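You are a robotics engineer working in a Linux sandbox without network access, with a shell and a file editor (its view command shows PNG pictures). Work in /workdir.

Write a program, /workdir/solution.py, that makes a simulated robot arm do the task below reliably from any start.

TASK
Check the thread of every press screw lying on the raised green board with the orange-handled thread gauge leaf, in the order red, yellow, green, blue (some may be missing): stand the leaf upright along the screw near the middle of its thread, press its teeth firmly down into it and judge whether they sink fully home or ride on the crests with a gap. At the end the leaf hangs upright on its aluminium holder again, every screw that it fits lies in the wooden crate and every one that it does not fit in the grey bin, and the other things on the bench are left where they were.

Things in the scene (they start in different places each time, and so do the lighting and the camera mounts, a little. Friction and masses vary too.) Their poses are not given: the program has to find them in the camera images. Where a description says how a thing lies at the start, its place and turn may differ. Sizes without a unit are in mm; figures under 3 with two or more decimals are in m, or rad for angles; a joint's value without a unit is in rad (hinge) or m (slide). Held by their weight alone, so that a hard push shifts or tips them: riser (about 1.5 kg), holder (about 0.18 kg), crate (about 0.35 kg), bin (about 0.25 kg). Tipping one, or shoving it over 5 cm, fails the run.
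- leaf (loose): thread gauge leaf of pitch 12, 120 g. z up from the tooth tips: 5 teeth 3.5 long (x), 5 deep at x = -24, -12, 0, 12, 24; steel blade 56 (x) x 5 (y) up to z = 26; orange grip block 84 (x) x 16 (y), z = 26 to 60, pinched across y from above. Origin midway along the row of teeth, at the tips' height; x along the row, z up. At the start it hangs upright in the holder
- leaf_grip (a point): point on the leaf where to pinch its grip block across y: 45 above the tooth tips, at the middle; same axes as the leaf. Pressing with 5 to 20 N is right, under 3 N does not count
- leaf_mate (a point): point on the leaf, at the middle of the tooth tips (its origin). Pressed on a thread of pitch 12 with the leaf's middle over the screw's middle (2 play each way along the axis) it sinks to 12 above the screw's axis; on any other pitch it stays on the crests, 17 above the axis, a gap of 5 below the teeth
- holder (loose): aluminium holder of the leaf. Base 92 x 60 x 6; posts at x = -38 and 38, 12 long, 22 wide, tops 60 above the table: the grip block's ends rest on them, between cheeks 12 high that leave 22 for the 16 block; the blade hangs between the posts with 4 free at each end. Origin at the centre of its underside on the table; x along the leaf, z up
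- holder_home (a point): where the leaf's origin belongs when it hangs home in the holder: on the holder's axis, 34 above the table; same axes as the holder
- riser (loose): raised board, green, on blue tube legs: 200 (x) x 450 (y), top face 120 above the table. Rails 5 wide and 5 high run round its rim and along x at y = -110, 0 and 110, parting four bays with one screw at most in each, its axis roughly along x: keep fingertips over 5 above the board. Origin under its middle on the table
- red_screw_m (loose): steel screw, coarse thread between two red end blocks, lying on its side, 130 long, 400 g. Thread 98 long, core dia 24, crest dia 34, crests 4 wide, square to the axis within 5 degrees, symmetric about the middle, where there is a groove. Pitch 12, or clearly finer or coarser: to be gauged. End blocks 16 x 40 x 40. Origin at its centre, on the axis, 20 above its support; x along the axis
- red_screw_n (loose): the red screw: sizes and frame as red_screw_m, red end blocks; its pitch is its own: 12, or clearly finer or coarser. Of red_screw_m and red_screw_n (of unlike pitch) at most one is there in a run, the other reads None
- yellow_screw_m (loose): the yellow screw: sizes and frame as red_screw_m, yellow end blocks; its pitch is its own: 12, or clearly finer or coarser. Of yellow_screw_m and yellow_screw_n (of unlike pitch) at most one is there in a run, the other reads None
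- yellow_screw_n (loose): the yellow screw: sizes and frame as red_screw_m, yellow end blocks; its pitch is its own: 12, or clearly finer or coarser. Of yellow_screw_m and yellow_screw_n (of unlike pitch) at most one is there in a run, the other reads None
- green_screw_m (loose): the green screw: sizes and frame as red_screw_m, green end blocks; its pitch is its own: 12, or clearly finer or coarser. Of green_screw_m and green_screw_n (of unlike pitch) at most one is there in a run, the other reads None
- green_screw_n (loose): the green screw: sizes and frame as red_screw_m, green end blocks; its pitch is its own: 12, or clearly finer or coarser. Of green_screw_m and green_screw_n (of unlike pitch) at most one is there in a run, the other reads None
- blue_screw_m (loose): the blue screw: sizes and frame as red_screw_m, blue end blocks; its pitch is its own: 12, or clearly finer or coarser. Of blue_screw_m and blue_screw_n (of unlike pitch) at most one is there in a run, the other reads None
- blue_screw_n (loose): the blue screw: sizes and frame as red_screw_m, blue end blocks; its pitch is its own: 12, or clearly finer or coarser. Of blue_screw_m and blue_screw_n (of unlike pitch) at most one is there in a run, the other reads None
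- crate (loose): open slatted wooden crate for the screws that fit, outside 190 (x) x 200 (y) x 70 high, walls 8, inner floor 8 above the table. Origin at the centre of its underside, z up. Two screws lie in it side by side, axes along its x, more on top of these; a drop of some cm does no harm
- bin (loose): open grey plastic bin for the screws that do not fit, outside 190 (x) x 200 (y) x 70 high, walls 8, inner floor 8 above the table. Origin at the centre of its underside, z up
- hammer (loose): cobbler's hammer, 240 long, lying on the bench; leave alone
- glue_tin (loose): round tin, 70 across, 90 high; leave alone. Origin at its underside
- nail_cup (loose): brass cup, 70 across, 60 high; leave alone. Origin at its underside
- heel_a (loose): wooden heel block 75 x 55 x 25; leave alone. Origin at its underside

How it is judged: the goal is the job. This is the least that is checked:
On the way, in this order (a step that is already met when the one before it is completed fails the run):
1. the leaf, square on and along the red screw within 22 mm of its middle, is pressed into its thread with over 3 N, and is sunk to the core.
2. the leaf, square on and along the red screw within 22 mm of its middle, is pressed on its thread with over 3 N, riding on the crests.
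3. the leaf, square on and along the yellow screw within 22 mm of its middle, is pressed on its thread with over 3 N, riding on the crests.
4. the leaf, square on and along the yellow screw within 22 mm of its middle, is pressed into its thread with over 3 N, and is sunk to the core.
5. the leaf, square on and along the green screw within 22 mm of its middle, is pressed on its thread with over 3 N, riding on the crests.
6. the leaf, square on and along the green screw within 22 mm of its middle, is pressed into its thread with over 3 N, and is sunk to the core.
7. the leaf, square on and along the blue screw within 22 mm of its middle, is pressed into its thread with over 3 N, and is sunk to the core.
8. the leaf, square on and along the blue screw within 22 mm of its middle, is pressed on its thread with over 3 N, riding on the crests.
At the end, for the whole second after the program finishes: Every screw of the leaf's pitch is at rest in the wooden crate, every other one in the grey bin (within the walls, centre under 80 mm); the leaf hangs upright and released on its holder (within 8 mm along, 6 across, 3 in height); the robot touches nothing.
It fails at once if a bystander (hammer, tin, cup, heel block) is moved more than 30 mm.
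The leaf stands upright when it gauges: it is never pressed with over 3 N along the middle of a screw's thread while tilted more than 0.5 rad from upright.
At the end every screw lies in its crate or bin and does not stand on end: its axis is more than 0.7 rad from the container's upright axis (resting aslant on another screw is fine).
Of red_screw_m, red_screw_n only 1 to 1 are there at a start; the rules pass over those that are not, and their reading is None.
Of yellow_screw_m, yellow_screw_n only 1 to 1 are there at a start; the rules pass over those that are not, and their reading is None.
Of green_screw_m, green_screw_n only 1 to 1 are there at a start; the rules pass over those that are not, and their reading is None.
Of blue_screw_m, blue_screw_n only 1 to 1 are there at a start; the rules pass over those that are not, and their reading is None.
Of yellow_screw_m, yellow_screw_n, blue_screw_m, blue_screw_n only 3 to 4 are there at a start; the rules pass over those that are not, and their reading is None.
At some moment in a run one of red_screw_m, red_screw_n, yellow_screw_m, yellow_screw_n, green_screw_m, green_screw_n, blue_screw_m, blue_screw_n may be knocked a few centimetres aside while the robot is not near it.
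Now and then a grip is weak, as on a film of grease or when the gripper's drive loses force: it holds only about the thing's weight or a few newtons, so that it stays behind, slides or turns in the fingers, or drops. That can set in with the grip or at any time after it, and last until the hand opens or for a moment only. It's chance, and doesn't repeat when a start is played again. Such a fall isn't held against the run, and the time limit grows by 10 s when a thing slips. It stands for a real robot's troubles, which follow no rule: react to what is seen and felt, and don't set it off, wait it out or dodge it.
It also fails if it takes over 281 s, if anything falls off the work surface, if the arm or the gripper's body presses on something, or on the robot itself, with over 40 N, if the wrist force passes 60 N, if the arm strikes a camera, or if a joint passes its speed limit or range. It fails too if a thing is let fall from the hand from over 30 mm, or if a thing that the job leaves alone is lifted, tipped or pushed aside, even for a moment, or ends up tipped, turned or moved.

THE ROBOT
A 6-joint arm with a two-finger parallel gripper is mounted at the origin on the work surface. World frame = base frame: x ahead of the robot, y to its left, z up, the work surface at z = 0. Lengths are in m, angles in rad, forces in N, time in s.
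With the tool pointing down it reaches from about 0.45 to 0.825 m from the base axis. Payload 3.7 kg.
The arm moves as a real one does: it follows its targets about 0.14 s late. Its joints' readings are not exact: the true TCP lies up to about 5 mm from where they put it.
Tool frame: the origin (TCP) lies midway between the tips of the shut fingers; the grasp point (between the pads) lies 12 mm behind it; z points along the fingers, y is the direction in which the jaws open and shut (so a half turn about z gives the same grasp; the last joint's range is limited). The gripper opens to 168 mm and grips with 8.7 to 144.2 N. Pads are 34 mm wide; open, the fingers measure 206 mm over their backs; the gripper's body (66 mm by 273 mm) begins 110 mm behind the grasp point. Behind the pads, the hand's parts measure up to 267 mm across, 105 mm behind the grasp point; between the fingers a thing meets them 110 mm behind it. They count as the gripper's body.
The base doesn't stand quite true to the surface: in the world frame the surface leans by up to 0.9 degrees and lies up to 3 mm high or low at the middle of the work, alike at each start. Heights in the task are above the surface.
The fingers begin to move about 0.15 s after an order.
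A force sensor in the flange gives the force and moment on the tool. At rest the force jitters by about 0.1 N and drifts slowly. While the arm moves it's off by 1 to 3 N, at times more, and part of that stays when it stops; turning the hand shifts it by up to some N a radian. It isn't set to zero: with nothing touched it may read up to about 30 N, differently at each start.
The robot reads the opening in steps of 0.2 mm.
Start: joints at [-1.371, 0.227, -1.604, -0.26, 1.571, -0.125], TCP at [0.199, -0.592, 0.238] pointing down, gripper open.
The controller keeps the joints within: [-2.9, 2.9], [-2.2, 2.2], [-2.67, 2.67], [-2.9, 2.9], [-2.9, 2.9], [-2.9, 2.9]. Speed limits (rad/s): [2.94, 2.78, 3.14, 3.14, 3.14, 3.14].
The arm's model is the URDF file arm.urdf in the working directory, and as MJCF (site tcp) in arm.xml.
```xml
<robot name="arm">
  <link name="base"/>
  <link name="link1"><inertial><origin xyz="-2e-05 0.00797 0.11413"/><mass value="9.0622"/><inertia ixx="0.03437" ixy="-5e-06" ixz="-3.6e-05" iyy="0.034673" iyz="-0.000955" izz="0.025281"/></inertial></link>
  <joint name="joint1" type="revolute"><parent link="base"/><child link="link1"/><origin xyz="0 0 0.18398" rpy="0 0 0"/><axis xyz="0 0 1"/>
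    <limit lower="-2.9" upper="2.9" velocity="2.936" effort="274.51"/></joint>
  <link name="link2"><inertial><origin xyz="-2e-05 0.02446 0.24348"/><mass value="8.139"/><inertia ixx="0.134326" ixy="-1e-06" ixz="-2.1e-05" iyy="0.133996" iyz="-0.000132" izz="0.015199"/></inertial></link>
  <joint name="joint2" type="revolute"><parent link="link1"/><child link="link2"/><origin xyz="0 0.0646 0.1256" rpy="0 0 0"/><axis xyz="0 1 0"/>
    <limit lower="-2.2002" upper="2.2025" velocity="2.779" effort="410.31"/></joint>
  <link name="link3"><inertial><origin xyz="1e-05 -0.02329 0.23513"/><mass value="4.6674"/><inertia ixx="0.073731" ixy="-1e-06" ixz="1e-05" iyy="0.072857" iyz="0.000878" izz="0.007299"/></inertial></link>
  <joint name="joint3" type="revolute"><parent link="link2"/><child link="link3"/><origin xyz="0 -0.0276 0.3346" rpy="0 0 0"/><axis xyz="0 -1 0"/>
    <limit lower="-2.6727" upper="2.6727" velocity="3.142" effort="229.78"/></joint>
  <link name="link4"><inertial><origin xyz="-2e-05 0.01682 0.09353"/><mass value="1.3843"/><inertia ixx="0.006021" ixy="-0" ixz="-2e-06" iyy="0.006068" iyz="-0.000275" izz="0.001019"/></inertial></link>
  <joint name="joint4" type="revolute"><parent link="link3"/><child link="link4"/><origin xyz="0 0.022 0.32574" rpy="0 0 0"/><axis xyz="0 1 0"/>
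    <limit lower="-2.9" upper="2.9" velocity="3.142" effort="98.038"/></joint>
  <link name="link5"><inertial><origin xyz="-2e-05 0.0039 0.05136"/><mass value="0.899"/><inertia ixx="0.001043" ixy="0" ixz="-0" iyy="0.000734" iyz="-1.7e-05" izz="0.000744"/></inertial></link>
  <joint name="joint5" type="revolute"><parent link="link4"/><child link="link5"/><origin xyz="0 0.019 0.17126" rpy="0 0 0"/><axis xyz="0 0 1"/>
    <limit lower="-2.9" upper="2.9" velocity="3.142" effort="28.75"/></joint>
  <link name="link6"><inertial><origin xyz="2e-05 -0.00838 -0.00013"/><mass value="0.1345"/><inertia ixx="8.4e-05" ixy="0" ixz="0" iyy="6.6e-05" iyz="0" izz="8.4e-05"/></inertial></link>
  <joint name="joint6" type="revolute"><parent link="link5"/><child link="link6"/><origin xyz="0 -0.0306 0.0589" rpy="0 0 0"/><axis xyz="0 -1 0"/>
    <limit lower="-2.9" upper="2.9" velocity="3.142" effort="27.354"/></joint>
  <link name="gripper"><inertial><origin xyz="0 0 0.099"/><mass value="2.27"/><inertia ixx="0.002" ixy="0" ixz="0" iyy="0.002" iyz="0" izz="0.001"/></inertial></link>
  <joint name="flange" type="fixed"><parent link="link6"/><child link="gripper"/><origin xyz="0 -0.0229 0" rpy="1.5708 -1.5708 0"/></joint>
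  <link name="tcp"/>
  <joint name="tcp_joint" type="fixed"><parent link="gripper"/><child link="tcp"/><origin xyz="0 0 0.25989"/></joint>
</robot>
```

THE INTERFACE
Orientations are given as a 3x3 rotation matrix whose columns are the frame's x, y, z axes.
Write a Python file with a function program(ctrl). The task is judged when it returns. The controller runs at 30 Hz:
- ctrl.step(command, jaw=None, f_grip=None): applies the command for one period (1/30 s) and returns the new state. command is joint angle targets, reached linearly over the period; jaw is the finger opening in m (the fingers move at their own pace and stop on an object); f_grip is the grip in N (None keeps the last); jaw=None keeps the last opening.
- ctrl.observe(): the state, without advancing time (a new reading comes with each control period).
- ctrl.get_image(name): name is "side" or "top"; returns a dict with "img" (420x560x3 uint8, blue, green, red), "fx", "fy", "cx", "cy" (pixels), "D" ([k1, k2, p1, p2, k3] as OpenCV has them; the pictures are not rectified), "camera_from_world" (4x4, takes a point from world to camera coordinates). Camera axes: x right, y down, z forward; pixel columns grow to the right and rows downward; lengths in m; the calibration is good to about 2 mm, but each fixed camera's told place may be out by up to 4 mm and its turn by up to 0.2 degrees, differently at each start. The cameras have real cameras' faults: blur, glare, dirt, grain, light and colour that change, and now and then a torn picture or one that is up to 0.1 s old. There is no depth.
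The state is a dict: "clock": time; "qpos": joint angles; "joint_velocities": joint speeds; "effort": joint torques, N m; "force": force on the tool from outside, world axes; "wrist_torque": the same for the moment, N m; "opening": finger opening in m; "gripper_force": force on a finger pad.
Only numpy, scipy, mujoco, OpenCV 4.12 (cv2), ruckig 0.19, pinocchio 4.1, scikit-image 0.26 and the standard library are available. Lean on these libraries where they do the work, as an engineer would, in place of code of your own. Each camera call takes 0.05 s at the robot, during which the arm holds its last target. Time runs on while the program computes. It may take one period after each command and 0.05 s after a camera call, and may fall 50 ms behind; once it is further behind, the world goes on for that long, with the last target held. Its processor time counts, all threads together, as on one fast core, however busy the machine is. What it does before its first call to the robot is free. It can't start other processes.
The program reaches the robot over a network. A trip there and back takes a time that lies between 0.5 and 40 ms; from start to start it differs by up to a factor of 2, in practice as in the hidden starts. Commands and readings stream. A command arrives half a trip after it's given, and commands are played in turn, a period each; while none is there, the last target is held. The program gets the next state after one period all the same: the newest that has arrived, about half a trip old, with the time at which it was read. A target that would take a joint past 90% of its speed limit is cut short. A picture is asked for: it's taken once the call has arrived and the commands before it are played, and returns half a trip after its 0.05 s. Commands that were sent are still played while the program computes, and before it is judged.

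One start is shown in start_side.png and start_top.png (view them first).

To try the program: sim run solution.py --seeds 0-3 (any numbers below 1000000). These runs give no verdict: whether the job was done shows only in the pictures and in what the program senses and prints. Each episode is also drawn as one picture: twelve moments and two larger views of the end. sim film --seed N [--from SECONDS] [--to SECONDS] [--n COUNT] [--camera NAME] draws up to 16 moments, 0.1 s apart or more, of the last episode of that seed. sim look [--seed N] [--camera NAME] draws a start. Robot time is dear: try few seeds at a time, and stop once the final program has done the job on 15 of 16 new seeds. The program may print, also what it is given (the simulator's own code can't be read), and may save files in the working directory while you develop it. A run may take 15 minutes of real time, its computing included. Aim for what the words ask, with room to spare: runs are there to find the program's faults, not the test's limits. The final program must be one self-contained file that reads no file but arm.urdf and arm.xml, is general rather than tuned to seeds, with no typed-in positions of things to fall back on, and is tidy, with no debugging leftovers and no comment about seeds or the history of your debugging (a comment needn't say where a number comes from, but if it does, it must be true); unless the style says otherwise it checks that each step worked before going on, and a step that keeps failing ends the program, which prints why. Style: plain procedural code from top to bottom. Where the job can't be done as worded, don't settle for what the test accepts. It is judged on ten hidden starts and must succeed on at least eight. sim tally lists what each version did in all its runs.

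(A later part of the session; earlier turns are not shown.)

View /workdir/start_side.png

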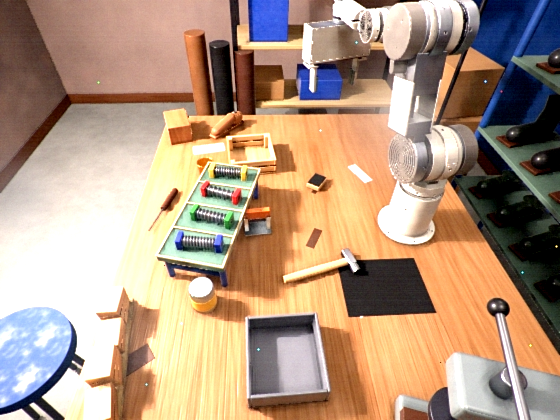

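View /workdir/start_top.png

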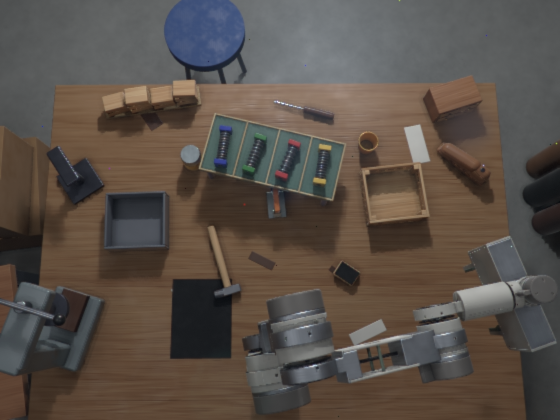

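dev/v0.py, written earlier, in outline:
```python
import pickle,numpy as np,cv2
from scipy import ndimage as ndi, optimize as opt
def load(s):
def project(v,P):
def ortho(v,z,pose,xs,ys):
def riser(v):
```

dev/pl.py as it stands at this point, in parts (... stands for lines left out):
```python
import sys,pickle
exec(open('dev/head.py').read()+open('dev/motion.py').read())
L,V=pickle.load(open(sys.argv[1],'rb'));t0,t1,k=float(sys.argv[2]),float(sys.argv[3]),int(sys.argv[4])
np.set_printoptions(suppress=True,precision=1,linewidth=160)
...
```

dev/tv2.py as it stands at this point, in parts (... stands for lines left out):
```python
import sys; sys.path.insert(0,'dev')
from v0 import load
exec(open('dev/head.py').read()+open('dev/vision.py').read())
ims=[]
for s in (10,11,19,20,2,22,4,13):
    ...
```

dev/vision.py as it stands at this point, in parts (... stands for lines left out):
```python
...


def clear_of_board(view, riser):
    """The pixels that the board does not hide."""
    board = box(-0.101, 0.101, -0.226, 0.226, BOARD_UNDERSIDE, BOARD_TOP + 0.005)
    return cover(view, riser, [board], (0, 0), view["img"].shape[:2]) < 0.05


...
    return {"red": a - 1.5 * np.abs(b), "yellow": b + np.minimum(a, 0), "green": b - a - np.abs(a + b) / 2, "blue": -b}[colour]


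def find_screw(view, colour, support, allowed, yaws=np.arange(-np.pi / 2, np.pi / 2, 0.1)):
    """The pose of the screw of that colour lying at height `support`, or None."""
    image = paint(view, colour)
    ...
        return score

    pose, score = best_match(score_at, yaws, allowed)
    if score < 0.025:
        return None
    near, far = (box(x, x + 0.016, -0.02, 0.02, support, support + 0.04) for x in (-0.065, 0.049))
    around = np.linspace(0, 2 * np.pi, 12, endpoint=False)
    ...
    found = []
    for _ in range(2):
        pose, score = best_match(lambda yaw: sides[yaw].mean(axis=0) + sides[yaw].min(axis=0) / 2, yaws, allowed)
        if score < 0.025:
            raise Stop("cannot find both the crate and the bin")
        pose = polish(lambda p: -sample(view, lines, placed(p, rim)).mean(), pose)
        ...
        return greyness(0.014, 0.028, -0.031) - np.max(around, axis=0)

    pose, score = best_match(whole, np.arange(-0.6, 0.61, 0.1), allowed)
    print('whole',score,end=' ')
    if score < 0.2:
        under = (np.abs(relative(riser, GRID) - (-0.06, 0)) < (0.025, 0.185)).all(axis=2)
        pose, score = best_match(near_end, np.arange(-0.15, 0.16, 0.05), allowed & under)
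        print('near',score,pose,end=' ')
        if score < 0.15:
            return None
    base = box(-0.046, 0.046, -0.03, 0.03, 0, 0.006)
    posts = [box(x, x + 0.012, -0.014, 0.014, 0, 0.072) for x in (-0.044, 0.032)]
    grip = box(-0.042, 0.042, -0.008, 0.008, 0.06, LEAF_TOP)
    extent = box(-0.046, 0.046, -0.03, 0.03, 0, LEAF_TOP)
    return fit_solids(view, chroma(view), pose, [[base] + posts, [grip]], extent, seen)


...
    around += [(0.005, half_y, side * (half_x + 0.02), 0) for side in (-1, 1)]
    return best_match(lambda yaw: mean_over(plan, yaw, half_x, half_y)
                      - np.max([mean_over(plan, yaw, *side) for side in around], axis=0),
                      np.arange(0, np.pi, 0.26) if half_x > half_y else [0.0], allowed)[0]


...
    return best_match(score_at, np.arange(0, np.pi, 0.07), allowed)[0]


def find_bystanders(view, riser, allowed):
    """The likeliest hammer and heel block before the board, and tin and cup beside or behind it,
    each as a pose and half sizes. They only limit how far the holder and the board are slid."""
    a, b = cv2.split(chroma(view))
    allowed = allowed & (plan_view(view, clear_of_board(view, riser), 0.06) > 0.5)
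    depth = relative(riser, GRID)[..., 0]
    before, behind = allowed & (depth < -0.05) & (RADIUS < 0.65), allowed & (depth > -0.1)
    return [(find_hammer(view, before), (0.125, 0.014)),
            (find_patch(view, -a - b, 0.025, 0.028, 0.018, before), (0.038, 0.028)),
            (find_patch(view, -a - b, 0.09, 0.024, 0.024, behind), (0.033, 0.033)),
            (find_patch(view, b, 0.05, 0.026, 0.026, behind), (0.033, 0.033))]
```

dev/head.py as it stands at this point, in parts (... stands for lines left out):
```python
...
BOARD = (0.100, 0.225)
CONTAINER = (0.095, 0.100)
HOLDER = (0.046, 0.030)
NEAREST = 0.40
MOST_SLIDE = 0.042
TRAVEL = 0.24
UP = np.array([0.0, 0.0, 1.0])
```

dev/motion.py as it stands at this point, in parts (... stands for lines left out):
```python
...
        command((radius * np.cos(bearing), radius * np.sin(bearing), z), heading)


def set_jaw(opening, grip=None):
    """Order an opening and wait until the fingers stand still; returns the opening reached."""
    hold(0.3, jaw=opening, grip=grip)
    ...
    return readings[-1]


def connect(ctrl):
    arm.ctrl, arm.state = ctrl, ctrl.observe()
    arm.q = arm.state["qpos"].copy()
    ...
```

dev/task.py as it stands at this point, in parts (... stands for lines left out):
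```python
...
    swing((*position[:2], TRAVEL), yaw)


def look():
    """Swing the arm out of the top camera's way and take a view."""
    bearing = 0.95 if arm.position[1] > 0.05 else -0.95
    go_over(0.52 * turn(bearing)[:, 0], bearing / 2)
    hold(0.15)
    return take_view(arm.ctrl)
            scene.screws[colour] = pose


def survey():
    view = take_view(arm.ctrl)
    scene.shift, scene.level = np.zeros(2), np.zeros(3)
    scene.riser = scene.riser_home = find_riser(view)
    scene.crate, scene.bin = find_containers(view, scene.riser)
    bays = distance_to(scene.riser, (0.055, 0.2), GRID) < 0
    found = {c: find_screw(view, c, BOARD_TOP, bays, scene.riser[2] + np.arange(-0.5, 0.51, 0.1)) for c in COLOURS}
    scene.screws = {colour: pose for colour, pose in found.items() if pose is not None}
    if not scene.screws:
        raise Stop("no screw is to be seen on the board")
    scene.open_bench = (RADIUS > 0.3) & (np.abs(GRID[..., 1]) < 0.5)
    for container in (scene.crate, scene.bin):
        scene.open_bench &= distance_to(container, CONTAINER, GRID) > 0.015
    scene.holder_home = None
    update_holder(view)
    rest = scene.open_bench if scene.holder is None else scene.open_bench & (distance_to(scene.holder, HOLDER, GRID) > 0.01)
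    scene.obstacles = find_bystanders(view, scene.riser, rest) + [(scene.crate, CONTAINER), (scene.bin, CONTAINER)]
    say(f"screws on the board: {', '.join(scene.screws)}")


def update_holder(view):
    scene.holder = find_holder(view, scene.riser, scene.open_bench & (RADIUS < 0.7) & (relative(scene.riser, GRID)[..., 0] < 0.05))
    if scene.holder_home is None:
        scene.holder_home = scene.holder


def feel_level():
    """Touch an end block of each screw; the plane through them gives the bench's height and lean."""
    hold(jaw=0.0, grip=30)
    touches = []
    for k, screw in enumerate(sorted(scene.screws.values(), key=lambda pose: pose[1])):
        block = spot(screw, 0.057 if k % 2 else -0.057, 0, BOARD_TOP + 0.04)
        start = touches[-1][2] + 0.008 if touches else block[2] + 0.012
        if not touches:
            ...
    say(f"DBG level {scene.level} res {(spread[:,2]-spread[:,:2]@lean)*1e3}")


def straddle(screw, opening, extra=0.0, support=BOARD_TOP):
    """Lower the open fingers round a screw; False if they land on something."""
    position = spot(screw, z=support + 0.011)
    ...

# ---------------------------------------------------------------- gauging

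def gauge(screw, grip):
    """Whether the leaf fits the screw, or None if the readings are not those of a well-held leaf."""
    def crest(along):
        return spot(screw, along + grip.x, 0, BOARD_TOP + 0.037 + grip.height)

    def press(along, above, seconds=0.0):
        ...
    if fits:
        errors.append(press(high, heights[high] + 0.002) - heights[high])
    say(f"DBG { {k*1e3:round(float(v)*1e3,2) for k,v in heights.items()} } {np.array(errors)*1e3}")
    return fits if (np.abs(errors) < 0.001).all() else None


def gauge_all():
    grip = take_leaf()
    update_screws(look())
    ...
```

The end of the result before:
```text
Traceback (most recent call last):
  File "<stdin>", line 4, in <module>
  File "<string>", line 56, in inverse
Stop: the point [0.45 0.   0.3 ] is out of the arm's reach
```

```bash
cd /workdir; cat > dev/fl.py <<'E'
exec(open('dev/head.py').read()+open('dev/motion.py').read())
np.set_printoptions(suppress=True,precision=2,linewidth=170)
qa=inverse(np.array([.5,0,.30]),hand(0),np.array([-.15,0,-1.9,-.3,1.57,0]))
for q in ([-.15,.6,-.9,2.2,-1.57,0],[-.15,.6,-.9,2.2,-1.57,3.1]): print(forward(q))
qb=inverse(np.array([.42,0,.22]),hand(np.pi,.52),np.array([-.15,.6,-.9,2.2,-1.57,0]))
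print(qa,qb)
def segd(P,a,b):
    t=np.clip((P-a)@(b-a)/((b-a)@(b-a)),0,1); return np.linalg.norm(P-a-t[:,None]*(b-a),axis=1).min()
def rep(q):
    p,r=forward(q);B=np.array([(x,y,z) for x in(-.033,.033) for y in np.linspace(-.137,.137,7) for z in(-.25,-.18,-.117)]+[(0,y,0) for y in(-.1,.1)])@r.T+p
    X=DATA.xpos.copy()
    print(q,'tcp',p,'minz %.2f'%B[:,2].min(),'upper %.2f fore %.2f base %.2f'%(segd(B,X[2],X[3]),segd(B,X[3],X[4]),segd(B,np.zeros(3),np.array([0,0,.31]))),'j4',X[4],'j6',X[6])
for s in np.linspace(0,1,9): rep(qa+s*(qb-qa))
print()
for P in ((.45,0,.2),(.4,0,.14),(.45,0,.018),(.39,0,.018),(.54,.15,.018),(.54,-.15,.018)):
  for y in (0,.3,-.3):
    try: rep(inverse(np.array(P),hand(np.pi+y,.52),qb))
    except Stop as e: print(e)
E
python dev/fl.py
```

```text
(array([ 0.66, -0.02,  0.25]), array([[-0.52,  0.15,  0.84],
       [ 0.08,  0.99, -0.13],
       [-0.85, -0.  , -0.53]]))
(array([ 0.66, -0.02,  0.25]), array([[ 0.53, -0.13,  0.84],
       [-0.04, -0.99, -0.13],
       [ 0.85,  0.04, -0.53]]))
[-0.16 -0.18 -1.83 -0.08  1.57 -0.16] [-0.3   0.4  -1.22  2.59 -1.72 -0.26]
[-0.16 -0.18 -1.83 -0.08  1.57 -0.16] tcp [0.5 0.  0.3] minz 0.30 upper 0.47 fore 0.21 base 0.48 j4 [0.27 0.02 0.61] j6 [0.5  0.   0.58]
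[-0.17 -0.11 -1.76  0.26  1.16 -0.17] tcp [ 0.4  -0.12  0.27] minz 0.24 upper 0.38 fore 0.21 base 0.39 j4 [0.29 0.01 0.62] j6 [ 0.5  -0.02  0.52]
[-0.19 -0.04 -1.68  0.59  0.75 -0.18] tcp [ 0.33 -0.22  0.31] minz 0.27 upper 0.31 fore 0.20 base 0.31 j4 [ 0.32 -0.    0.62] j6 [ 0.48 -0.04  0.46]
[-0.21  0.03 -1.6   0.92  0.34 -0.2 ] tcp [ 0.32 -0.29  0.37] minz 0.32 upper 0.30 fore 0.20 base 0.29 j4 [ 0.34 -0.01  0.62] j6 [ 0.45 -0.05  0.42]
[-0.23  0.11 -1.53  1.26 -0.07 -0.21] tcp [ 0.38 -0.33  0.4 ] minz 0.36 upper 0.27 fore 0.20 base 0.29 j4 [ 0.36 -0.02  0.62] j6 [ 0.42 -0.05  0.4 ]
[-0.25  0.18 -1.45  1.59 -0.48 -0.22] tcp [ 0.45 -0.32  0.38] minz 0.31 upper 0.27 fore 0.19 base 0.29 j4 [ 0.39 -0.04  0.62] j6 [ 0.38 -0.04  0.39]
[-0.26  0.25 -1.38  1.92 -0.9  -0.24] tcp [ 0.49 -0.25  0.31] minz 0.25 upper 0.27 fore 0.18 base 0.31 j4 [ 0.41 -0.05  0.62] j6 [ 0.34 -0.03  0.39]
[-0.28  0.32 -1.3   2.26 -1.31 -0.25] tcp [ 0.48 -0.14  0.24] minz 0.20 upper 0.26 fore 0.18 base 0.31 j4 [ 0.43 -0.06  0.61] j6 [ 0.31 -0.02  0.42]
[-0.3   0.4  -1.22  2.59 -1.72 -0.26] tcp [0.42 0.   0.22] minz 0.22 upper 0.19 fore 0.16 base 0.29 j4 [ 0.45 -0.08  0.6 ] j6 [ 0.28 -0.    0.47]

[-0.27  0.5  -1.13  2.58 -1.7  -0.23] tcp [0.45 0.   0.2 ] minz 0.20 upper 0.21 fore 0.16 base 0.31 j4 [ 0.48 -0.07  0.58] j6 [ 0.31 -0.    0.45]
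[-0.41  0.57 -1.08  2.65 -1.9  -0.64] tcp [ 0.45 -0.    0.2 ] minz 0.20 upper 0.18 fore 0.14 base 0.29 j4 [ 0.49 -0.15  0.56] j6 [ 0.32 -0.04  0.45]
[-0.11  0.53 -1.08  2.59 -1.48  0.17] tcp [0.45 0.   0.2 ] minz 0.20 upper 0.20 fore 0.16 base 0.29 j4 [0.5  0.01 0.58] j6 [0.32 0.04 0.45]
[-0.32  0.38 -1.5   2.34 -1.73 -0.28] tcp [0.4  0.   0.14] minz 0.14 upper 0.20 fore 0.18 base 0.25 j4 [ 0.43 -0.08  0.52] j6 [ 0.26 -0.    0.39]
[-0.49  0.47 -1.45  2.41 -1.93 -0.72] tcp [0.4  0.   0.14] minz 0.14 upper 0.17 fore 0.15 base 0.23 j4 [ 0.43 -0.16  0.5 ] j6 [ 0.27 -0.04  0.39]
[-0.13  0.4  -1.45  2.34 -1.49  0.15] tcp [0.4  0.   0.14] minz 0.14 upper 0.21 fore 0.19 base 0.23 j4 [0.45 0.   0.53] j6 [0.27 0.04 0.39]
[-0.27  0.67 -1.45  2.09 -1.7  -0.23] tcp [ 0.45 -0.    0.02] minz 0.02 upper 0.28 fore 0.20 base 0.30 j4 [ 0.48 -0.07  0.4 ] j6 [ 0.31 -0.    0.26]
[-0.41  0.75 -1.37  2.18 -1.9  -0.64] tcp [0.45 0.   0.02] minz 0.02 upper 0.25 fore 0.16 base 0.28 j4 [ 0.49 -0.15  0.38] j6 [ 0.32 -0.04  0.26]
[-0.11  0.69 -1.41  2.1  -1.48  0.17] tcp [ 0.45 -0.    0.02] minz 0.02 upper 0.28 fore 0.20 base 0.28 j4 [0.5  0.01 0.4 ] j6 [0.32 0.04 0.26]
[-0.34  0.52 -1.71  1.98 -1.74 -0.3 ] tcp [ 0.39 -0.    0.02] minz 0.02 upper 0.23 fore 0.19 base 0.24 j4 [ 0.42 -0.09  0.4 ] j6 [ 0.25 -0.    0.26]
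[-0.51  0.62 -1.64  2.08 -1.94 -0.74] tcp [0.39 0.   0.02] minz 0.02 upper 0.20 fore 0.15 base 0.22 j4 [ 0.42 -0.17  0.37] j6 [ 0.26 -0.04  0.26]
[-0.13  0.54 -1.67  1.99 -1.49  0.14] tcp [0.39 0.   0.02] minz 0.02 upper 0.24 fore 0.21 base 0.22 j4 [0.44 0.   0.4 ] j6 [0.26 0.04 0.26]
[ 0.18  1.04 -0.76  2.39 -1.48  0.16] tcp [0.54 0.15 0.02] minz 0.02 upper 0.28 fore 0.18 base 0.39 j4 [0.58 0.17 0.4 ] j6 [0.4  0.15 0.26]
[ 0.07  1.01 -0.82  2.37 -1.69 -0.2 ] tcp [0.54 0.15 0.02] minz 0.02 upper 0.29 fore 0.18 base 0.41 j4 [0.59 0.1  0.4 ] j6 [0.41 0.11 0.26]
[ 0.29  1.22 -0.46  2.59 -1.29  0.52] tcp [0.54 0.15 0.02] minz 0.02 upper 0.22 fore 0.15 base 0.36 j4 [0.6  0.24 0.39] j6 [0.41 0.19 0.26]
[-0.56  1.08 -0.72  2.45 -1.84 -0.5 ] tcp [ 0.54 -0.15  0.02] minz 0.02 upper 0.27 fore 0.16 base 0.39 j4 [ 0.55 -0.28  0.39] j6 [ 0.4  -0.15  0.26]
[-0.64  1.32 -0.34  2.73 -1.98 -0.88] tcp [ 0.54 -0.15  0.02] minz 0.02 upper 0.20 fore 0.12 base 0.36 j4 [ 0.55 -0.34  0.36] j6 [ 0.41 -0.19  0.26]
[-0.45  1.01 -0.83  2.36 -1.65 -0.13] tcp [ 0.54 -0.15  0.02] minz 0.02 upper 0.29 fore 0.18 base 0.41 j4 [ 0.56 -0.21  0.4 ] j6 [ 0.41 -0.11  0.26]
```

```bash
cd /workdir; python - <<'E'
s=open('dev/vision.py').read()
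s=s.replace("    print('whole',score,end=' ')\n","").replace("        print('near',score,pose,end=' ')\n","").replace("(0.025, 0.185)","(0.025, 0.165)").replace("if score < 0.15:","if score < 0.2:")
s=s.replace('''    return cover(view, riser, [board], (0, 0)''','''    legs = [box(x - 0.014, x + 0.014, y - 0.014, y + 0.014, 0, BOARD_UNDERSIDE) for x, y in LEGS]
    return cover(view, riser, [board] + legs, (0, 0)''').replace("the board does not hide","the board and its legs do not hide")
s=s.replace('''    base = box(-0.046, 0.046, -0.03, 0.03, 0, 0.006)
''','''    return fit_holder(view, riser, pose)


def fit_holder(view, riser, pose, with_leaf=True):
    base = box(-0.046, 0.046, -0.03, 0.03, 0, 0.006)
''').replace("[[base] + posts, [grip]], extent, seen)","[[base] + posts] + [[grip]] * with_leaf, extent,\n                      clear_of_board(view, riser))")
s=s.replace("They only limit how far the holder and the board are slid.","XX")
a=s.index('def find_bystanders')
s=s[:a]+'''def find_bystanders(view, riser, allowed):
    """The likeliest hammer and heel block before the board, each as a pose and half sizes."""
    allowed = allowed & (plan_view(view, clear_of_board(view, riser), 0.02) > 0.5) & (RADIUS < 0.65)
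    allowed &= relative(riser, GRID)[..., 0] < -0.05
    heel = find_patch(view, -chroma(view).sum(axis=2), 0.025, 0.028, 0.018, allowed)
    return [(find_hammer(view, allowed), (0.125, 0.014)), (heel, (0.038, 0.028))]


'''
s=s.replace("np.arange(0, np.pi, 0.26) if half_x > half_y else [0.0], allowed","np.arange(0, np.pi, 0.26), allowed")
open('dev/vision.py','w').write(s)
s=open('dev/head.py').read()
s=s.replace('MOST_SLIDE = 0.042\n','LEGS = [(x, y) for x in (-0.08, 0.08) for y in (-0.2, 0.2)]\n').replace('NEAREST = 0.40','NEAREST = 0.396')
open('dev/head.py','w').write(s)
s=open('dev/motion.py').read()
s=s.replace('def set_jaw','''def turn_wrist_over(position, yaw, pitch, guess):
    """A joint move to the solution near `guess`, whose fifth joint has the other sign."""
    start, goal = arm.q, inverse(position, hand(yaw, pitch), np.array(guess))
    for s in ramp(3.0):
        arm.q = start + s * (goal - start)
        hold()
    command(position, yaw, pitch)


def set_jaw''')
open('dev/motion.py','w').write(s)

s=open('dev/task.py').read()
a=s.index('def survey');b=s.index('def feel_level');c=s.index('def straddle')
g0=s.index('def gauge(');g1=s.index('def gauge_all')
gauge=s[g0:g1].replace("    return fits if (np.abs(errors) < 0.001).all() else None","""    if not (np.abs(errors) < 0.001).all() or (strict and abs(heights[high]) > 0.002):
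        return None
    return fits""").replace("def gauge(screw, grip):","def gauge(screw, grip, strict):").replace('''of a well-held leaf."""''','''of a well-held leaf.
    Unless `strict`, the crests may be higher or lower than expected, as when a screw lies on a rail."""''').replace("grip.height)","grip.z - LEAF_HOME)")
s=s[:a]+'''def survey():
    view = take_view(arm.ctrl)
    scene.shift, scene.level = np.zeros(2), np.zeros(3)
    scene.riser = find_riser(view)
    scene.crate, scene.bin = find_containers(view, scene.riser)
    bays = distance_to(scene.riser, (0.055, 0.2), GRID) < 0
    found = {c: find_screw(view, c, BOARD_TOP, bays, scene.riser[2] + np.arange(-0.5, 0.51, 0.1)) for c in COLOURS}
    scene.screws = {colour: pose for colour, pose in found.items() if pose is not None}
    if not scene.screws:
        raise Stop("no screw is to be seen on the board")
    say(f"screws on the board: {', '.join(scene.screws)}")

    front = (RADIUS > 0.3) & (RADIUS < 0.7) & (relative(scene.riser, GRID)[..., 0] < 0.05)
    for container in (scene.crate, scene.bin):
        front &= distance_to(container, CONTAINER, GRID) > 0.015
    scene.holder = scene.holder_start = find_holder(view, scene.riser, front)
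    if scene.holder is None:
        raise Stop("the leaf is not to be seen: its holder must stand right under the board, "
                   "where the leaf cannot be reached unless the board is moved")
    say(f"DBG holder {scene.holder} in riser {relative(scene.riser, scene.holder[:2])+(.1,0)} rho {scene.riser[2]-scene.holder[2]:.2f}")
    scene.obstacles = find_bystanders(view, scene.riser, front & (distance_to(scene.holder, HOLDER, GRID) > 0.01))
    scene.obstacles += [(scene.crate, CONTAINER), (scene.bin, CONTAINER)]
    scene.obstacles += [(moved(scene.riser, *leg), (0.01, 0.01)) for leg in LEGS]


def update_holder(view):
    scene.holder = find_holder(view, scene.riser, np.linalg.norm(GRID - scene.holder[:2], axis=2) < 0.06)
    if scene.holder is None:
        raise Stop("the leaf is no longer to be seen on its holder")


'''+s[b:c]+'''def off_the_rails(screw, room):
    """The screw's pose moved, if need be, to leave some room to the rails, so that
    closing the fingers there cannot push the board by way of the screw."""
    corners = relative(scene.riser, placed(screw, outline(0.065, 0.02)))
    bay = (np.floor(corners[:, 1].mean() / 0.11) + 0.5) * 0.11
    step = (np.clip(room + (-0.095, bay - 0.0525) - corners.min(axis=0), 0, room)
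            - np.clip(room + corners.max(axis=0) - (0.095, bay + 0.0525), 0, room))
    return screw + (*turn(scene.riser[2]) @ step, 0)


def straddle(screw, opening, extra=0.0, support=BOARD_TOP):
    """Lower the open fingers round a screw; False if they land on something."""
    position, yaw = spot(screw, z=support + 0.011), heading(screw, extra)
    go_over(position, yaw, opening)
    move(position + 0.036 * UP)
    await_jaw()
    return creep(position, speed=0.025, limit=6) is None


def match_camera_to_arm():
    """Centre a screw between the fingers both ways, then see where the camera puts it."""
    def unfitness(colour):
        screw = scene.screws[colour]
        return 20 * travelled(screw, off_the_rails(screw, 0.012)) + travelled(screw, scene.holder)

    for colour in sorted(scene.screws, key=unfitness):
        screw = off_the_rails(scene.screws[colour], 0.007)
        centred = True
        for extra, opening, size in ((np.pi / 2, 0.168, 0.130), (0.0, 0.066, 0.034)):
            centred = centred and straddle(screw, opening, extra) and abs(set_jaw(0.0, 25) - size) < 0.003
            set_jaw(min(opening, size + 0.02))
        update_screws(look())
        shift = screw[:2] - scene.screws[colour][:2]
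        if centred and np.linalg.norm(shift) < 0.015:
            scene.shift = shift
            say(f"camera and arm differ by {np.round(shift * 1000, 1)} mm")
            return
    raise Stop("could not match the camera to the arm on any screw")


# ---------------------------------------------------------------- getting at the leaf
# The holder may stand partly under the board, which leaves 11 of headroom where the leaf needs 26.
# The board is never moved. The holder is drawn out, by less than 5 cm, and if that is not
# enough the leaf is taken out aslant.

def board_gap(points):
    """How near world points come to the board; 2D points are taken to be at its height."""
    across = distance_to(scene.riser, BOARD, points[..., :2])
    if points.shape[-1] == 2:
        return across.min()
    return np.maximum(across, np.maximum(BOARD_UNDERSIDE - points[..., 2], points[..., 2] - BOARD_TOP - 0.005)).min()


def leaf_gap(holder):
    return board_gap(placed(holder, outline(0.042, 0.008)))


def pinch_places(holder):
    """The x along the leaf, from its middle on, at which upright fingers get past the board."""
    return [x for x in np.arange(0, -0.0511, -0.001)
            if board_gap(placed(holder, outline(0.017, 0.033, x))) > 0.004
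            and np.linalg.norm(placed(holder, (x, 0))) > NEAREST]


def carried(stage, points):
    """Where points of the hanging leaf, in the holder's frame, are at a stage of its way out."""
    pivot, yaw, pitch = stage
    return pivot + Rotation.from_euler("ZY", [yaw, pitch]).apply(np.asarray(points) - LEAF_PIVOT)


def slanting_stages(holder, side):
    """The near end rises over its cheeks and swings past its post while the far end stays low under
    the board; then the leaf is drawn out along its length. Also returns the least room in height."""
    covered = -leaf_gap(holder)
    lift, pitch = np.meshgrid(np.arange(0, 0.0041, 0.0002), np.arange(0.14, 0.19, 0.002))
    over_cheeks = lift + 0.070 * pitch - 0.012
    under_board = BOARD_UNDERSIDE - (0.06 + 0.034 / np.cos(pitch) + lift + (covered - 0.0025) * np.tan(pitch))
    room = np.minimum.reduce([over_cheeks, under_board, lift - 0.005 * pitch + 0.002])
    lift, pitch = lift.flat[room.argmax()], pitch.flat[room.argmax()]
    stages = []
    for yaw, crossing, advance in ((0, 0.038, 0.0015), (0.27, 0.038, 0.0015), (0.29, 0.034, -0.007),
                                   (0.29, 0.034, -0.019 - max(covered, 0))):
        pivot = np.array([crossing, 0, 0]) + advance * along(side * yaw)
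        pivot[2] = 0.06 + lift + (0.0395 - pivot[0]) * pitch
        stages.append((pivot, side * yaw, pitch))
    return stages, room.max()


def way_out(holder):
    """How the leaf can leave a holder standing there: where to pinch it and its stages. Or None."""
    def grip(x, stages):
        return SimpleNamespace(x=x, z=0.068 if x > -0.011 else 0.076, stages=stages)

    places = pinch_places(holder)
    if places and leaf_gap(holder) > 0.004:
        return grip(places[0], [(LEAF_PIVOT + 0.03 * UP, 0.0, 0.0)])
    ways = [slanting_stages(holder, side) for side in (1, -1)[::1 if wrap(scene.riser[2] - holder[2]) > 0 else -1]]
    for x in places:
        fingers = np.array([(x + 0.017, y, z) for y in (-0.027, 0, 0.027) for z in np.arange(0.076, 0.14, 0.002)])
        for stages, room in ways:
            if room > 0.0004 and min(board_gap(placed(holder, carried(s, fingers))) for s in stages) > 0.003:
                return grip(x, stages)
    return None


def plan_draw():
    """Where to draw the holder to; it is where the holder stands if there is nothing to gain."""
    holder, places = scene.holder, pinch_places(scene.holder)
    by_leaf = bool(places) and places[0] > -0.047
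    first_time = holder is scene.holder_start
    footprint = outline(*HOLDER) if by_leaf else np.vstack([outline(*HOLDER), outline(0.02, 0.041, -0.055)])
    turned = 0 if by_leaf else wrap(scene.riser[2] - holder[2]) - np.clip(wrap(scene.riser[2] - holder[2]), -0.15, 0.15)

    def gaps(pose):
        return np.array([distance_to(other, half, placed(pose, footprint)).min() for other, half in scene.obstacles])

    def merit(pose):
        """Enough room for a straight lift, else the most; the last millimetres only if they are needed."""
        return min(leaf_gap(pose), 0.008 if travelled(pose, scene.holder_start) < 0.042 else -0.033)

    least = np.minimum(gaps(holder) - 0.001, 0.008)
    options = [(merit(holder) + 0.003, holder)]
    for direction in (holder[2], scene.riser[2], holder[2] + 0.5, holder[2] - 0.5):
        for distance in np.arange(0.003, 0.0471, 0.002):
            pose = holder + (*(-distance * along(direction)[:2]), turned * distance / 0.047)
            if (travelled(pose, scene.holder_start) > (0.0471 if first_time and not by_leaf else 0.043)
                    or (gaps(pose) < least).any()
                    or by_leaf and np.linalg.norm(placed(pose, (places[0] - 0.004, 0))) < NEAREST - 0.003):
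                break
            options.append((merit(pose) - 0.05 * distance - 0.004 * abs(direction - holder[2]), pose))
    for _, pose in sorted(options, key=lambda option: -option[0]):
        if way_out(pose):
            return pose, by_leaf
    raise Stop("the leaf stands too far under the board: it cannot be freed unless the board is moved "
               "or the holder is shoved over 5 cm")


def pinch_leaf(x, z):
    position = spot(scene.holder, x, 0, z)
    go_over(position, scene.holder[2], 0.028)
    move(spot(scene.holder, x, 0, 0.133))
    await_jaw()
    if creep(position, speed=0.025, limit=5) is None and abs(set_jaw(0.0, LEAF_GRIP) - 0.016) < 0.002:
        return True
    let_go()
    return False


def let_go():
    set_jaw(0.028)
    move((*arm.position[:2], 0.135), speed=0.08)


def draw_by_leaf(goal):
    x = pinch_places(scene.holder)[0]
    if pinch_leaf(x, 0.076):
        way = relative(scene.holder, goal[:2])
        play = np.clip(way, (-0.0035, -0.0025), (0.0035, 0.0025))
        if creep(spot(goal, x + play[0], play[1], 0.0765), limit=6) is None:
            creep(spot(goal, x, 0, 0.0765), limit=6)
        let_go()


def draw_by_post(goal):
    """Reach under the board with tilted fingers, for which the wrist must be turned over."""
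    tilt, yaw = 0.6, scene.holder[2] + np.pi
    back = np.cos(tilt) * UP - np.sin(tilt) * along(scene.holder[2])
    post = spot(scene.holder, -0.044, 0, 0.02)
    go_over((0.5, 0.0), 0.0, 0.044)
    upright = (arm.position, 0.0, 0.0, arm.q)
    folded = (np.array([0.4, 0.0, 0.21]), np.pi, 0.85)
    turn_wrist_over(*folded, (-0.3, 0.0, -1.7, 2.0, -1.7, -0.2))
    move((*(post + 0.11 * back)[:2], 0.19), yaw, 0.8)
    move(post + 0.07 * back, yaw, tilt)
    if creep(post, yaw, tilt, limit=5) is None and 0.018 < set_jaw(0.0, 50) < 0.034:
        say(f"DBG post {arm.state['opening']}")
        creep(spot(goal, -0.044, 0, 0.0203), goal[2] + np.pi, tilt, limit=8)
    set_jaw(0.044)
    move(arm.position + 0.08 * back, pitch=tilt, speed=0.08)
    move((*arm.position[:2], 0.19), pitch=0.8)
    move(*folded)
    turn_wrist_over(*upright)


def uncover_leaf():
    for _ in range(3):
        goal, by_leaf = plan_draw()
        if goal is scene.holder:
            return
        (draw_by_leaf if by_leaf else draw_by_post)(goal)
        update_holder(look())
        say(f"holder drawn out by {1000 * travelled(scene.holder, scene.holder_start):.0f} mm DBG {scene.holder} goal {goal} gap {leaf_gap(scene.holder):.4f}")
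        if travelled(scene.holder, goal) < 0.006 and way_out(scene.holder):
            return


# ---------------------------------------------------------------- handling the leaf

def leaf_path(grip):
    """The hand's waypoints from the leaf's seat to where it is free to go straight up."""
    return [(spot(scene.holder, *carried(stage, (grip.x, 0, grip.z))), scene.holder[2] + stage[1], stage[2])
            for stage in [(LEAF_PIVOT, 0.0, 0.0)] + grip.stages]


def follow(path, speed):
    """Creep through waypoints. If something is in the way, go back to the first and return False."""
    for k in range(1, len(path)):
        touch = creep(*path[k], speed=speed, limit=6)
        if touch is not None:
            say(f"DBG blocked at {k} {(touch-path[k][0])*1e3}")
            for waypoint in path[k - 1::-1]:
                move(*waypoint, speed=0.015)
            return False
    return True


def holding_leaf():
    return 0.013 < arm.state["opening"] < 0.019


def lift_clear():
    move(arm.position + 0.08 * UP, pitch=arm.pitch, speed=0.08)


def take_leaf():
    """Take the leaf off its holder; returns how it is held."""
    for _ in range(4):
        grip = way_out(scene.holder)
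        if grip is None:
            raise Stop("the leaf is not within reach on its holder")
        if pinch_leaf(grip.x, grip.z):
            # Taking up the play to each side leaves the holder centred on the leaf.
            for dx, dy in ((0, 0.003), (0, -0.003), (-0.003, 0), (0, 0)):
                move(spot(scene.holder, grip.x + dx, dy, grip.z + 0.0005), speed=0.03)
            if not follow(leaf_path(grip), 0.018):
                let_go()
            else:
                lift_clear()
                if holding_leaf():
                    say("leaf taken" + " aslant" * (len(grip.stages) > 1) + f" DBG x {grip.x} {grip.stages[0]}")
                    return grip
        say("the leaf did not come with the fingers")
        update_holder(look())
    raise Stop("could not take the leaf off its holder")


def feel_pinch_place(grip):
    """Where along the leaf the fingers are, found by touching its far end to the board's edge."""
    y = 0.12 if relative(scene.riser, scene.holder[:2])[1] < 0 else -0.12
    expected = spot(scene.riser, -0.142 + grip.x, y, grip.z + 0.048)
    forward_way = along(scene.riser[2])
    go_over(expected - 0.016 * forward_way, scene.riser[2])
    move((*arm.position[:2], expected[2] + 0.02))
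    if creep((*arm.position[:2], expected[2])) is not None:
        return grip.x - 0.016
    touch = creep(expected + 0.012 * forward_way, speed=0.007, limit=2.5)
    move(arm.position - 0.008 * forward_way, speed=0.03)
    return grip.x + (0.012 if touch is None else (touch - expected) @ forward_way)


def renew_grip(grip):
    """Stand the leaf on the floor of an empty container, between the fingers, and pinch it afresh."""
    say("the leaf has shifted in the fingers; gripping it afresh")
    stand = max((moved(c, 0, 0, yaw) for c in (scene.crate, scene.bin) for yaw in (0, np.pi / 2)), key=elbow_room)
    stand[2] = heading(stand)
    x = grip.x
    for _ in range(3):
        height = FLOOR + grip.z - LEAF_HOME
        go_over(spot(stand, x), stand[2])
        move(spot(stand, x, 0, height + 0.05))
        creep(spot(stand, x, 0, height - 0.01), speed=0.022, limit=3)
        set_jaw(0.024)
        move(spot(stand, grip.x, 0, height), speed=0.04)
        hold(0.2)
        set_jaw(0.0, LEAF_GRIP)
        x = feel_pinch_place(grip)
        say(f"DBG pinch place {x} wanted {grip.x}")
        if not holding_leaf():
            raise Stop("the leaf was dropped")
        if abs(x - grip.x) < 0.0025:
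            return
    raise Stop("could not get a true grip on the leaf again")


def hang_leaf(grip):
    for _ in range(3):
        path = leaf_path(grip)[::-1]
        position, yaw, pitch = path[0]
        go_over(position, yaw)
        move(position + 0.085 * UP, pitch=pitch)
        if holding_leaf() and follow([(arm.position, yaw, pitch)] + path, 0.022):
            touch = creep(arm.position - 0.01 * UP, speed=0.008)
            say(f"DBG seat {None if touch is None else (touch-path[-1][0])*1e3}")
            move(tcp() if touch is None else path[-1][0], speed=0.02)
            let_go()
            view = look()
            update_holder(view)
            say("leaf hung on its holder")
            return view
        if not holding_leaf():
            raise Stop("the leaf was dropped")
        renew_grip(grip)
        seen = fit_holder(look(), scene.riser, scene.holder, with_leaf=False)
        if 0.003 < travelled(seen, scene.holder) < 0.02:
            scene.holder = seen
    raise Stop("could not hang the leaf on its holder")


# ---------------------------------------------------------------- gauging

'''+gauge.replace("along","offset").replace("offset, above","offset, above")+'''def gauge_all(grip):
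    """Gauge the screws in their order; returns for each whether the leaf fits it."""
    verdicts = {}
    update_screws(look())
    for colour in scene.screws:
        strict = True
        for _ in range(4):
            screw = scene.screws[colour]
            fits = gauge(screw, grip, strict)
            update_screws(look())
            if not holding_leaf():
                raise Stop("the leaf was dropped")
            if travelled(scene.screws[colour], screw) > 0.004:
                say(f"the {colour} screw has moved; gauging it again")
            elif fits is None:
                renew_grip(grip)
                update_screws(look())
                strict = False
            else:
                verdicts[colour] = fits
                say(f"{colour}: " + ("the teeth sink home" if fits else "the teeth ride on the crests"))
                break
        else:
            raise Stop(f"could not get a sound reading on the {colour} screw")
    return verdicts


# ---------------------------------------------------------------- sorting

def elbow_room(place, carrying=None):
    """How far the gripper's body at a place stays from the screws on the board."""
    body = placed(place, outline(0.033, 0.137))
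    return min([distance_to(pose, SCREW, body).min() for c, pose in scene.screws.items() if c != carrying] + [1])


def overlap(place, other):
    """How deep a screw at a place, with the fingers round it, would reach into another's outline."""
    points = np.vstack([outline(*SCREW), outline(0.017, 0.041), outline(0.065, 0)])
    return -distance_to(other, SCREW, placed(place, points)).min()


def free_places(container, contents):
    """Where a screw can go next, and on which layer: side by side on the floor, else across those."""
    floor = [moved(container, 0, y) for y in (-0.036, 0.036)]
    across = [moved(container, x, 0, np.pi / 2) for x in (-0.032, 0.032)]
    places = [(p, 0) for p in floor if all(overlap(p, other) < 0 for other, _ in contents)]
    places = places or [(p, 1) for p in across if all(overlap(p, other) < 0 for other, layer in contents if layer)]
    return places or [(p, 1) for p in across + floor]


def holding_screw():
    return 0.022 < arm.state["opening"] < 0.045


def pick_screw(screw, support):
    if straddle(screw, 0.048, support=support):
        set_jaw(0.0, 70)
        if holding_screw():
            move(arm.position + 0.01 * UP, speed=0.025)
            rise()
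            hold(0.15)
            return holding_screw()
        set_jaw(0.048)
    move(arm.position + 0.03 * UP, speed=0.05)
    return False


def lay_screw(place, support, ceiling):
    """Lower the screw until it rests and let go, unless it comes to rest higher than `ceiling`.
    Returns whether it was still in the fingers and was let go."""
    go_over(spot(place), heading(place))
    if not holding_screw():
        return False
    move(spot(place, z=max(support, WALL_TOP) + 0.018))
    touch = creep(spot(place, z=support + 0.017), speed=0.026, limit=5)
    if touch is None:
        touch = creep(spot(place, z=0.012), speed=0.012)
    say(f"DBG put {None if touch is None else (touch-spot(place))*1e3}")
    if not holding_screw() or (touch is not None and touch[2] > spot(place, z=ceiling + 0.011)[2]):
        return False
    move(tcp() + 0.0005 * UP)
    set_jaw(0.044)
    move(arm.position + 0.04 * UP, speed=0.1)
    return True


def seek_screw(colour):
    """Where a screw has got to: its pose, and the height it lies on."""
    on_board = distance_to(scene.riser, BOARD, GRID) < 0
    for side in (1, -1):
        view = look(side * np.sign(arm.position[1]), far=True)
        screw = find_screw(view, colour, BOARD_TOP, on_board)
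        if screw is not None:
            return screw, BOARD_TOP
        screw = find_screw(view, colour, FLOOR, ~on_board & (RADIUS > NEAREST) & (RADIUS < 0.83), least=0.05)
        if screw is not None:
            break
    else:
        raise Stop(f"the {colour} screw has slipped away and is not to be seen")
    go_over(spot(screw), heading(screw), 0.0)
    move(spot(screw, z=0.12))
    await_jaw()
    touch = creep(spot(screw, z=0.025), speed=0.022)
    if touch is None:
        raise Stop(f"the fingers do not feel the {colour} screw where the camera shows it")
    support = max(touch[2] - spot(screw, z=0.037)[2], 0)
    refined = find_screw(view, colour, support, np.linalg.norm(GRID - screw[:2], axis=2) < 0.03)
    return screw if refined is None else refined, support


def sort_screw(colour, container, contents, place, layer):
    screw, support = scene.screws[colour], BOARD_TOP
    for _ in range(4):
        if pick_screw(off_the_rails(screw, 0.002) if support == BOARD_TOP else screw, support):
            if lay_screw(place, FLOOR + 0.04 * layer, 0.056):
                contents.append((place, layer))
                return
            if holding_screw():
                say(f"the {colour} screw does not go down into its container; laying it back")
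                lay_screw(screw, support, 1.0)
        say(f"looking for the {colour} screw again")
        screw, support = seek_screw(colour)
        say(f"DBG found {screw} {support}")
        if support < 0.056 and distance_to(container, CONTAINER, placed(screw, outline(0.06, 0.0))).max() < -0.008:
            contents.append((screw, int(support > 0.025)))
            return
    raise Stop(f"could not get the {colour} screw into its container")


def sort_screws(verdicts):
    containers = {True: (scene.crate, []), False: (scene.bin, [])}

    def ease(choice):
        colour, place, _ = choice
        outermost = abs(relative(scene.riser, scene.screws[colour][:2])[1])
        return min(elbow_room(place, colour), 0.03), outermost, travelled(place, scene.riser)

    while scene.screws:
        colour, place, layer = max(((c, *free) for c in scene.screws for free in free_places(*containers[verdicts[c]])), key=ease)
        sort_screw(colour, *containers[verdicts[colour]], place, layer)
        del scene.screws[colour]
        say(f"{colour} screw is in the " + ("crate" if verdicts[colour] else "bin"))
        update_screws(look())


def program(ctrl):
    connect(ctrl)
    try:
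        survey()
        plan_draw()
        feel_level()
        match_camera_to_arm()
        uncover_leaf()
        grip = take_leaf()
        verdicts = gauge_all(grip)
        update_screws(hang_leaf(grip))
        sort_screws(verdicts)
        say("done")
    except Stop as reason:
        say(f"stopped: {reason}")
'''
s=s.replace('''def look():
    """Swing the arm out of the top camera's way and take a view."""
    bearing = 0.95 if arm.position[1] > 0.05 else -0.95
    go_over(0.52 * turn(bearing)[:, 0], bearing / 2)''','''def look(side=None, far=False):
    """Swing the arm out of the top camera's view of the board, or `far` out of it, and take a view."""
    bearing = (side or (1 if arm.position[1] > 0.05 else -1)) * (1.3 if far else 0.95)
    go_over((0.45 if far else 0.52) * along(bearing), bearing if far else bearing / 2)''')
open('dev/task.py','w').write(s)

s=open('dev/motion.py').read()
a=s.index('def set_jaw');b=s.index('def connect')
s=s[:a]+'''def await_jaw():
    """Wait until the fingers stand still; returns their opening."""
    readings = []
    while len(readings) < 3 or (np.ptp(readings[-3:]) > 0.0003 and len(readings) < 120):
        hold()
        readings.append(arm.state["opening"])
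    return readings[-1]


def set_jaw(opening, grip=None):
    hold(0.3, jaw=opening, grip=grip)
    return await_jaw()


'''+s[b:]
open('dev/motion.py','w').write(s)
s=open('dev/vision.py').read()
s=s.replace('def wrap(','''def along(yaw):
    return np.array([np.cos(yaw), np.sin(yaw), 0.0])


def moved(pose, x, y=0.0, yaw=0.0):
    """A pose given in a thing's frame, in the world."""
    return np.array([*placed(pose, (x, y)), pose[2] + yaw])


def travelled(pose, other):
    return np.linalg.norm(pose[:2] - other[:2])


def wrap(''').replace("np.pi / 2, 0.1)):","np.pi / 2, 0.1), least=0.025):").replace("    if score < 0.025:\n        return None","    if score < least:\n        return None")
open('dev/vision.py','w').write(s)
s=open('dev/head.py').read().rstrip()+'''
SCREW = (0.065, 0.020)
FLOOR = 0.008
LEAF_HOME = 0.034
LEAF_PIVOT = np.array([0.038, 0.0, 0.060])
LEAF_GRIP = 120

'''
open('dev/head.py','w').write(s)
E
cat > dev/tp.py <<'E'
import sys,time; sys.path.insert(0,'dev')
from v0 import load
exec(''.join(open(f'dev/{n}.py').read() for n in('head','vision','motion','task')))
np.set_printoptions(suppress=True,precision=3)
arm.state={'clock':0};arm.ctrl=None
say=lambda t:print(t,end=' ') if 'DBG' in t else None
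for s in range(24):
    v=load(s)['top'];take_view=lambda c:v;print(s,end=' ')
    try:
        survey();t=time.time();g,b=plan_draw();w=way_out(g)
        print('| pull %.0f'%(travelled(g,scene.holder)*1e3),b,'gap %.0f x %.0f'%(leaf_gap(g)*1e3,w.x*1e3),'' if len(w.stages)==1 else (w.stages[1],round(slanting_stages(g,1)[1]*1e3,1)),'t%.2f'%(time.time()-t))
    except Stop as e: print(e)
E
python dev/tp.py
```

```text
0 DBG holder [ 0.434 -0.049  0.122] in riser [-0.049 -0.048] rho -0.34 | pull 0 True gap 7 x 0  t0.04
1 DBG holder [ 0.478 -0.116  0.007] in riser [-0.106 -0.074] rho -0.14 | pull 0 True gap 64 x 0  t0.04
2 the leaf is not to be seen: its holder must stand right under the board, where the leaf cannot be reached unless the board is moved
3 DBG holder [0.477 0.067 0.081] in riser [-0.037  0.103] rho 0.17 | pull 15 True gap 9 x 0  t0.04
4 DBG holder [ 0.465 -0.012 -0.092] in riser [0.001 0.066] rho 0.01 | pull 41 True gap -2 x 0 ((array([0.039, 0.   , 0.064]), 0.27, np.float64(0.18800000000000006)), np.float64(5.1)) t0.04
5 DBG holder [0.535 0.163 0.024] in riser [-0.039  0.106] rho 0.02 | pull 13 True gap 10 x 0  t0.04
6 DBG holder [0.535 0.188 0.121] in riser [0.046 0.288] rho -0.08 | pull 0 True gap 52 x 0  t0.04
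7 DBG holder [0.444 0.025 0.079] in riser [-0.038 -0.059] rho 0.19 | pull 13 True gap 8 x 0  t0.04
8 DBG holder [0.473 0.03  0.001] in riser [-0.058 -0.024] rho -0.06 | pull 0 True gap 16 x 0  t0.04
9 DBG holder [ 0.538 -0.125  0.063] in riser [-0.057 -0.122] rho 0.03 | pull 0 True gap 15 x 0  t0.04
10 DBG holder [ 0.479 -0.002 -0.063] in riser [0.041 0.042] rho 0.26 | pull 47 False gap -37 x -32 ((array([0.039, 0.   , 0.061]), 0.27, np.float64(0.18800000000000006)), np.float64(2.4)) t0.06
11 DBG holder [ 0.523 -0.02   0.03 ] in riser [ 0.031 -0.067] rho -0.04 | pull 41 False gap -33 x -31 ((array([ 0.039, -0.   ,  0.062]), -0.27, np.float64(0.18800000000000006)), np.float64(2.8)) t0.07
12 DBG holder [0.421 0.13  0.066] in riser [-0.175  0.099] rho -0.14 | pull 0 True gap 132 x 0  t0.04
13 DBG holder [0.495 0.054 0.035] in riser [-0.01 -0.  ] rho -0.15 | pull 41 True gap 8 x 0  t0.04
14 DBG holder [ 0.426 -0.042 -0.071] in riser [-0.034  0.005] rho -0.20 | pull 19 True gap 9 x 0  t0.04
15 DBG holder [ 0.515 -0.058 -0.059] in riser [-0.047 -0.096] rho 0.25 | pull 5 True gap 9 x 0  t0.04
16 DBG holder [0.443 0.11  0.13 ] in riser [-0.088  0.098] rho 0.02 | pull 0 True gap 45 x 0  t0.04
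17 DBG holder [ 0.509  0.077 -0.063] in riser [-0.007  0.069] rho 0.35 | pull 41 True gap 5 x 0  t0.04
18 DBG holder [0.469 0.069 0.044] in riser [-0.009  0.039] rho 0.40 | pull 41 True gap 8 x 0  t0.04
19 DBG holder [ 0.522  0.127 -0.156] in riser [0.05  0.058] rho -0.18 | pull 47 False gap -45 x -40 ((array([ 0.039, -0.   ,  0.061]), -0.27, np.float64(0.18600000000000005)), np.float64(1.6)) t0.06
20 DBG holder [ 0.513 -0.116  0.036] in riser [ 0.055 -0.053] rho -0.37 | pull 47 False gap -51 x -45 ((array([ 0.039, -0.   ,  0.06 ]), -0.27, np.float64(0.18200000000000005)), np.float64(1.1)) t0.06
21 DBG holder [ 0.561  0.032 -0.024] in riser [-0.018  0.078] rho -0.48 | pull 35 True gap 8 x 0  t0.04
22 the leaf is not to be seen: its holder must stand right under the board, where the leaf cannot be reached unless the board is moved
23 DBG holder [ 0.502 -0.107  0.048] in riser [-0.033 -0.1  ] rho 0.29 | pull 19 True gap 9 x 0  t0.04
```

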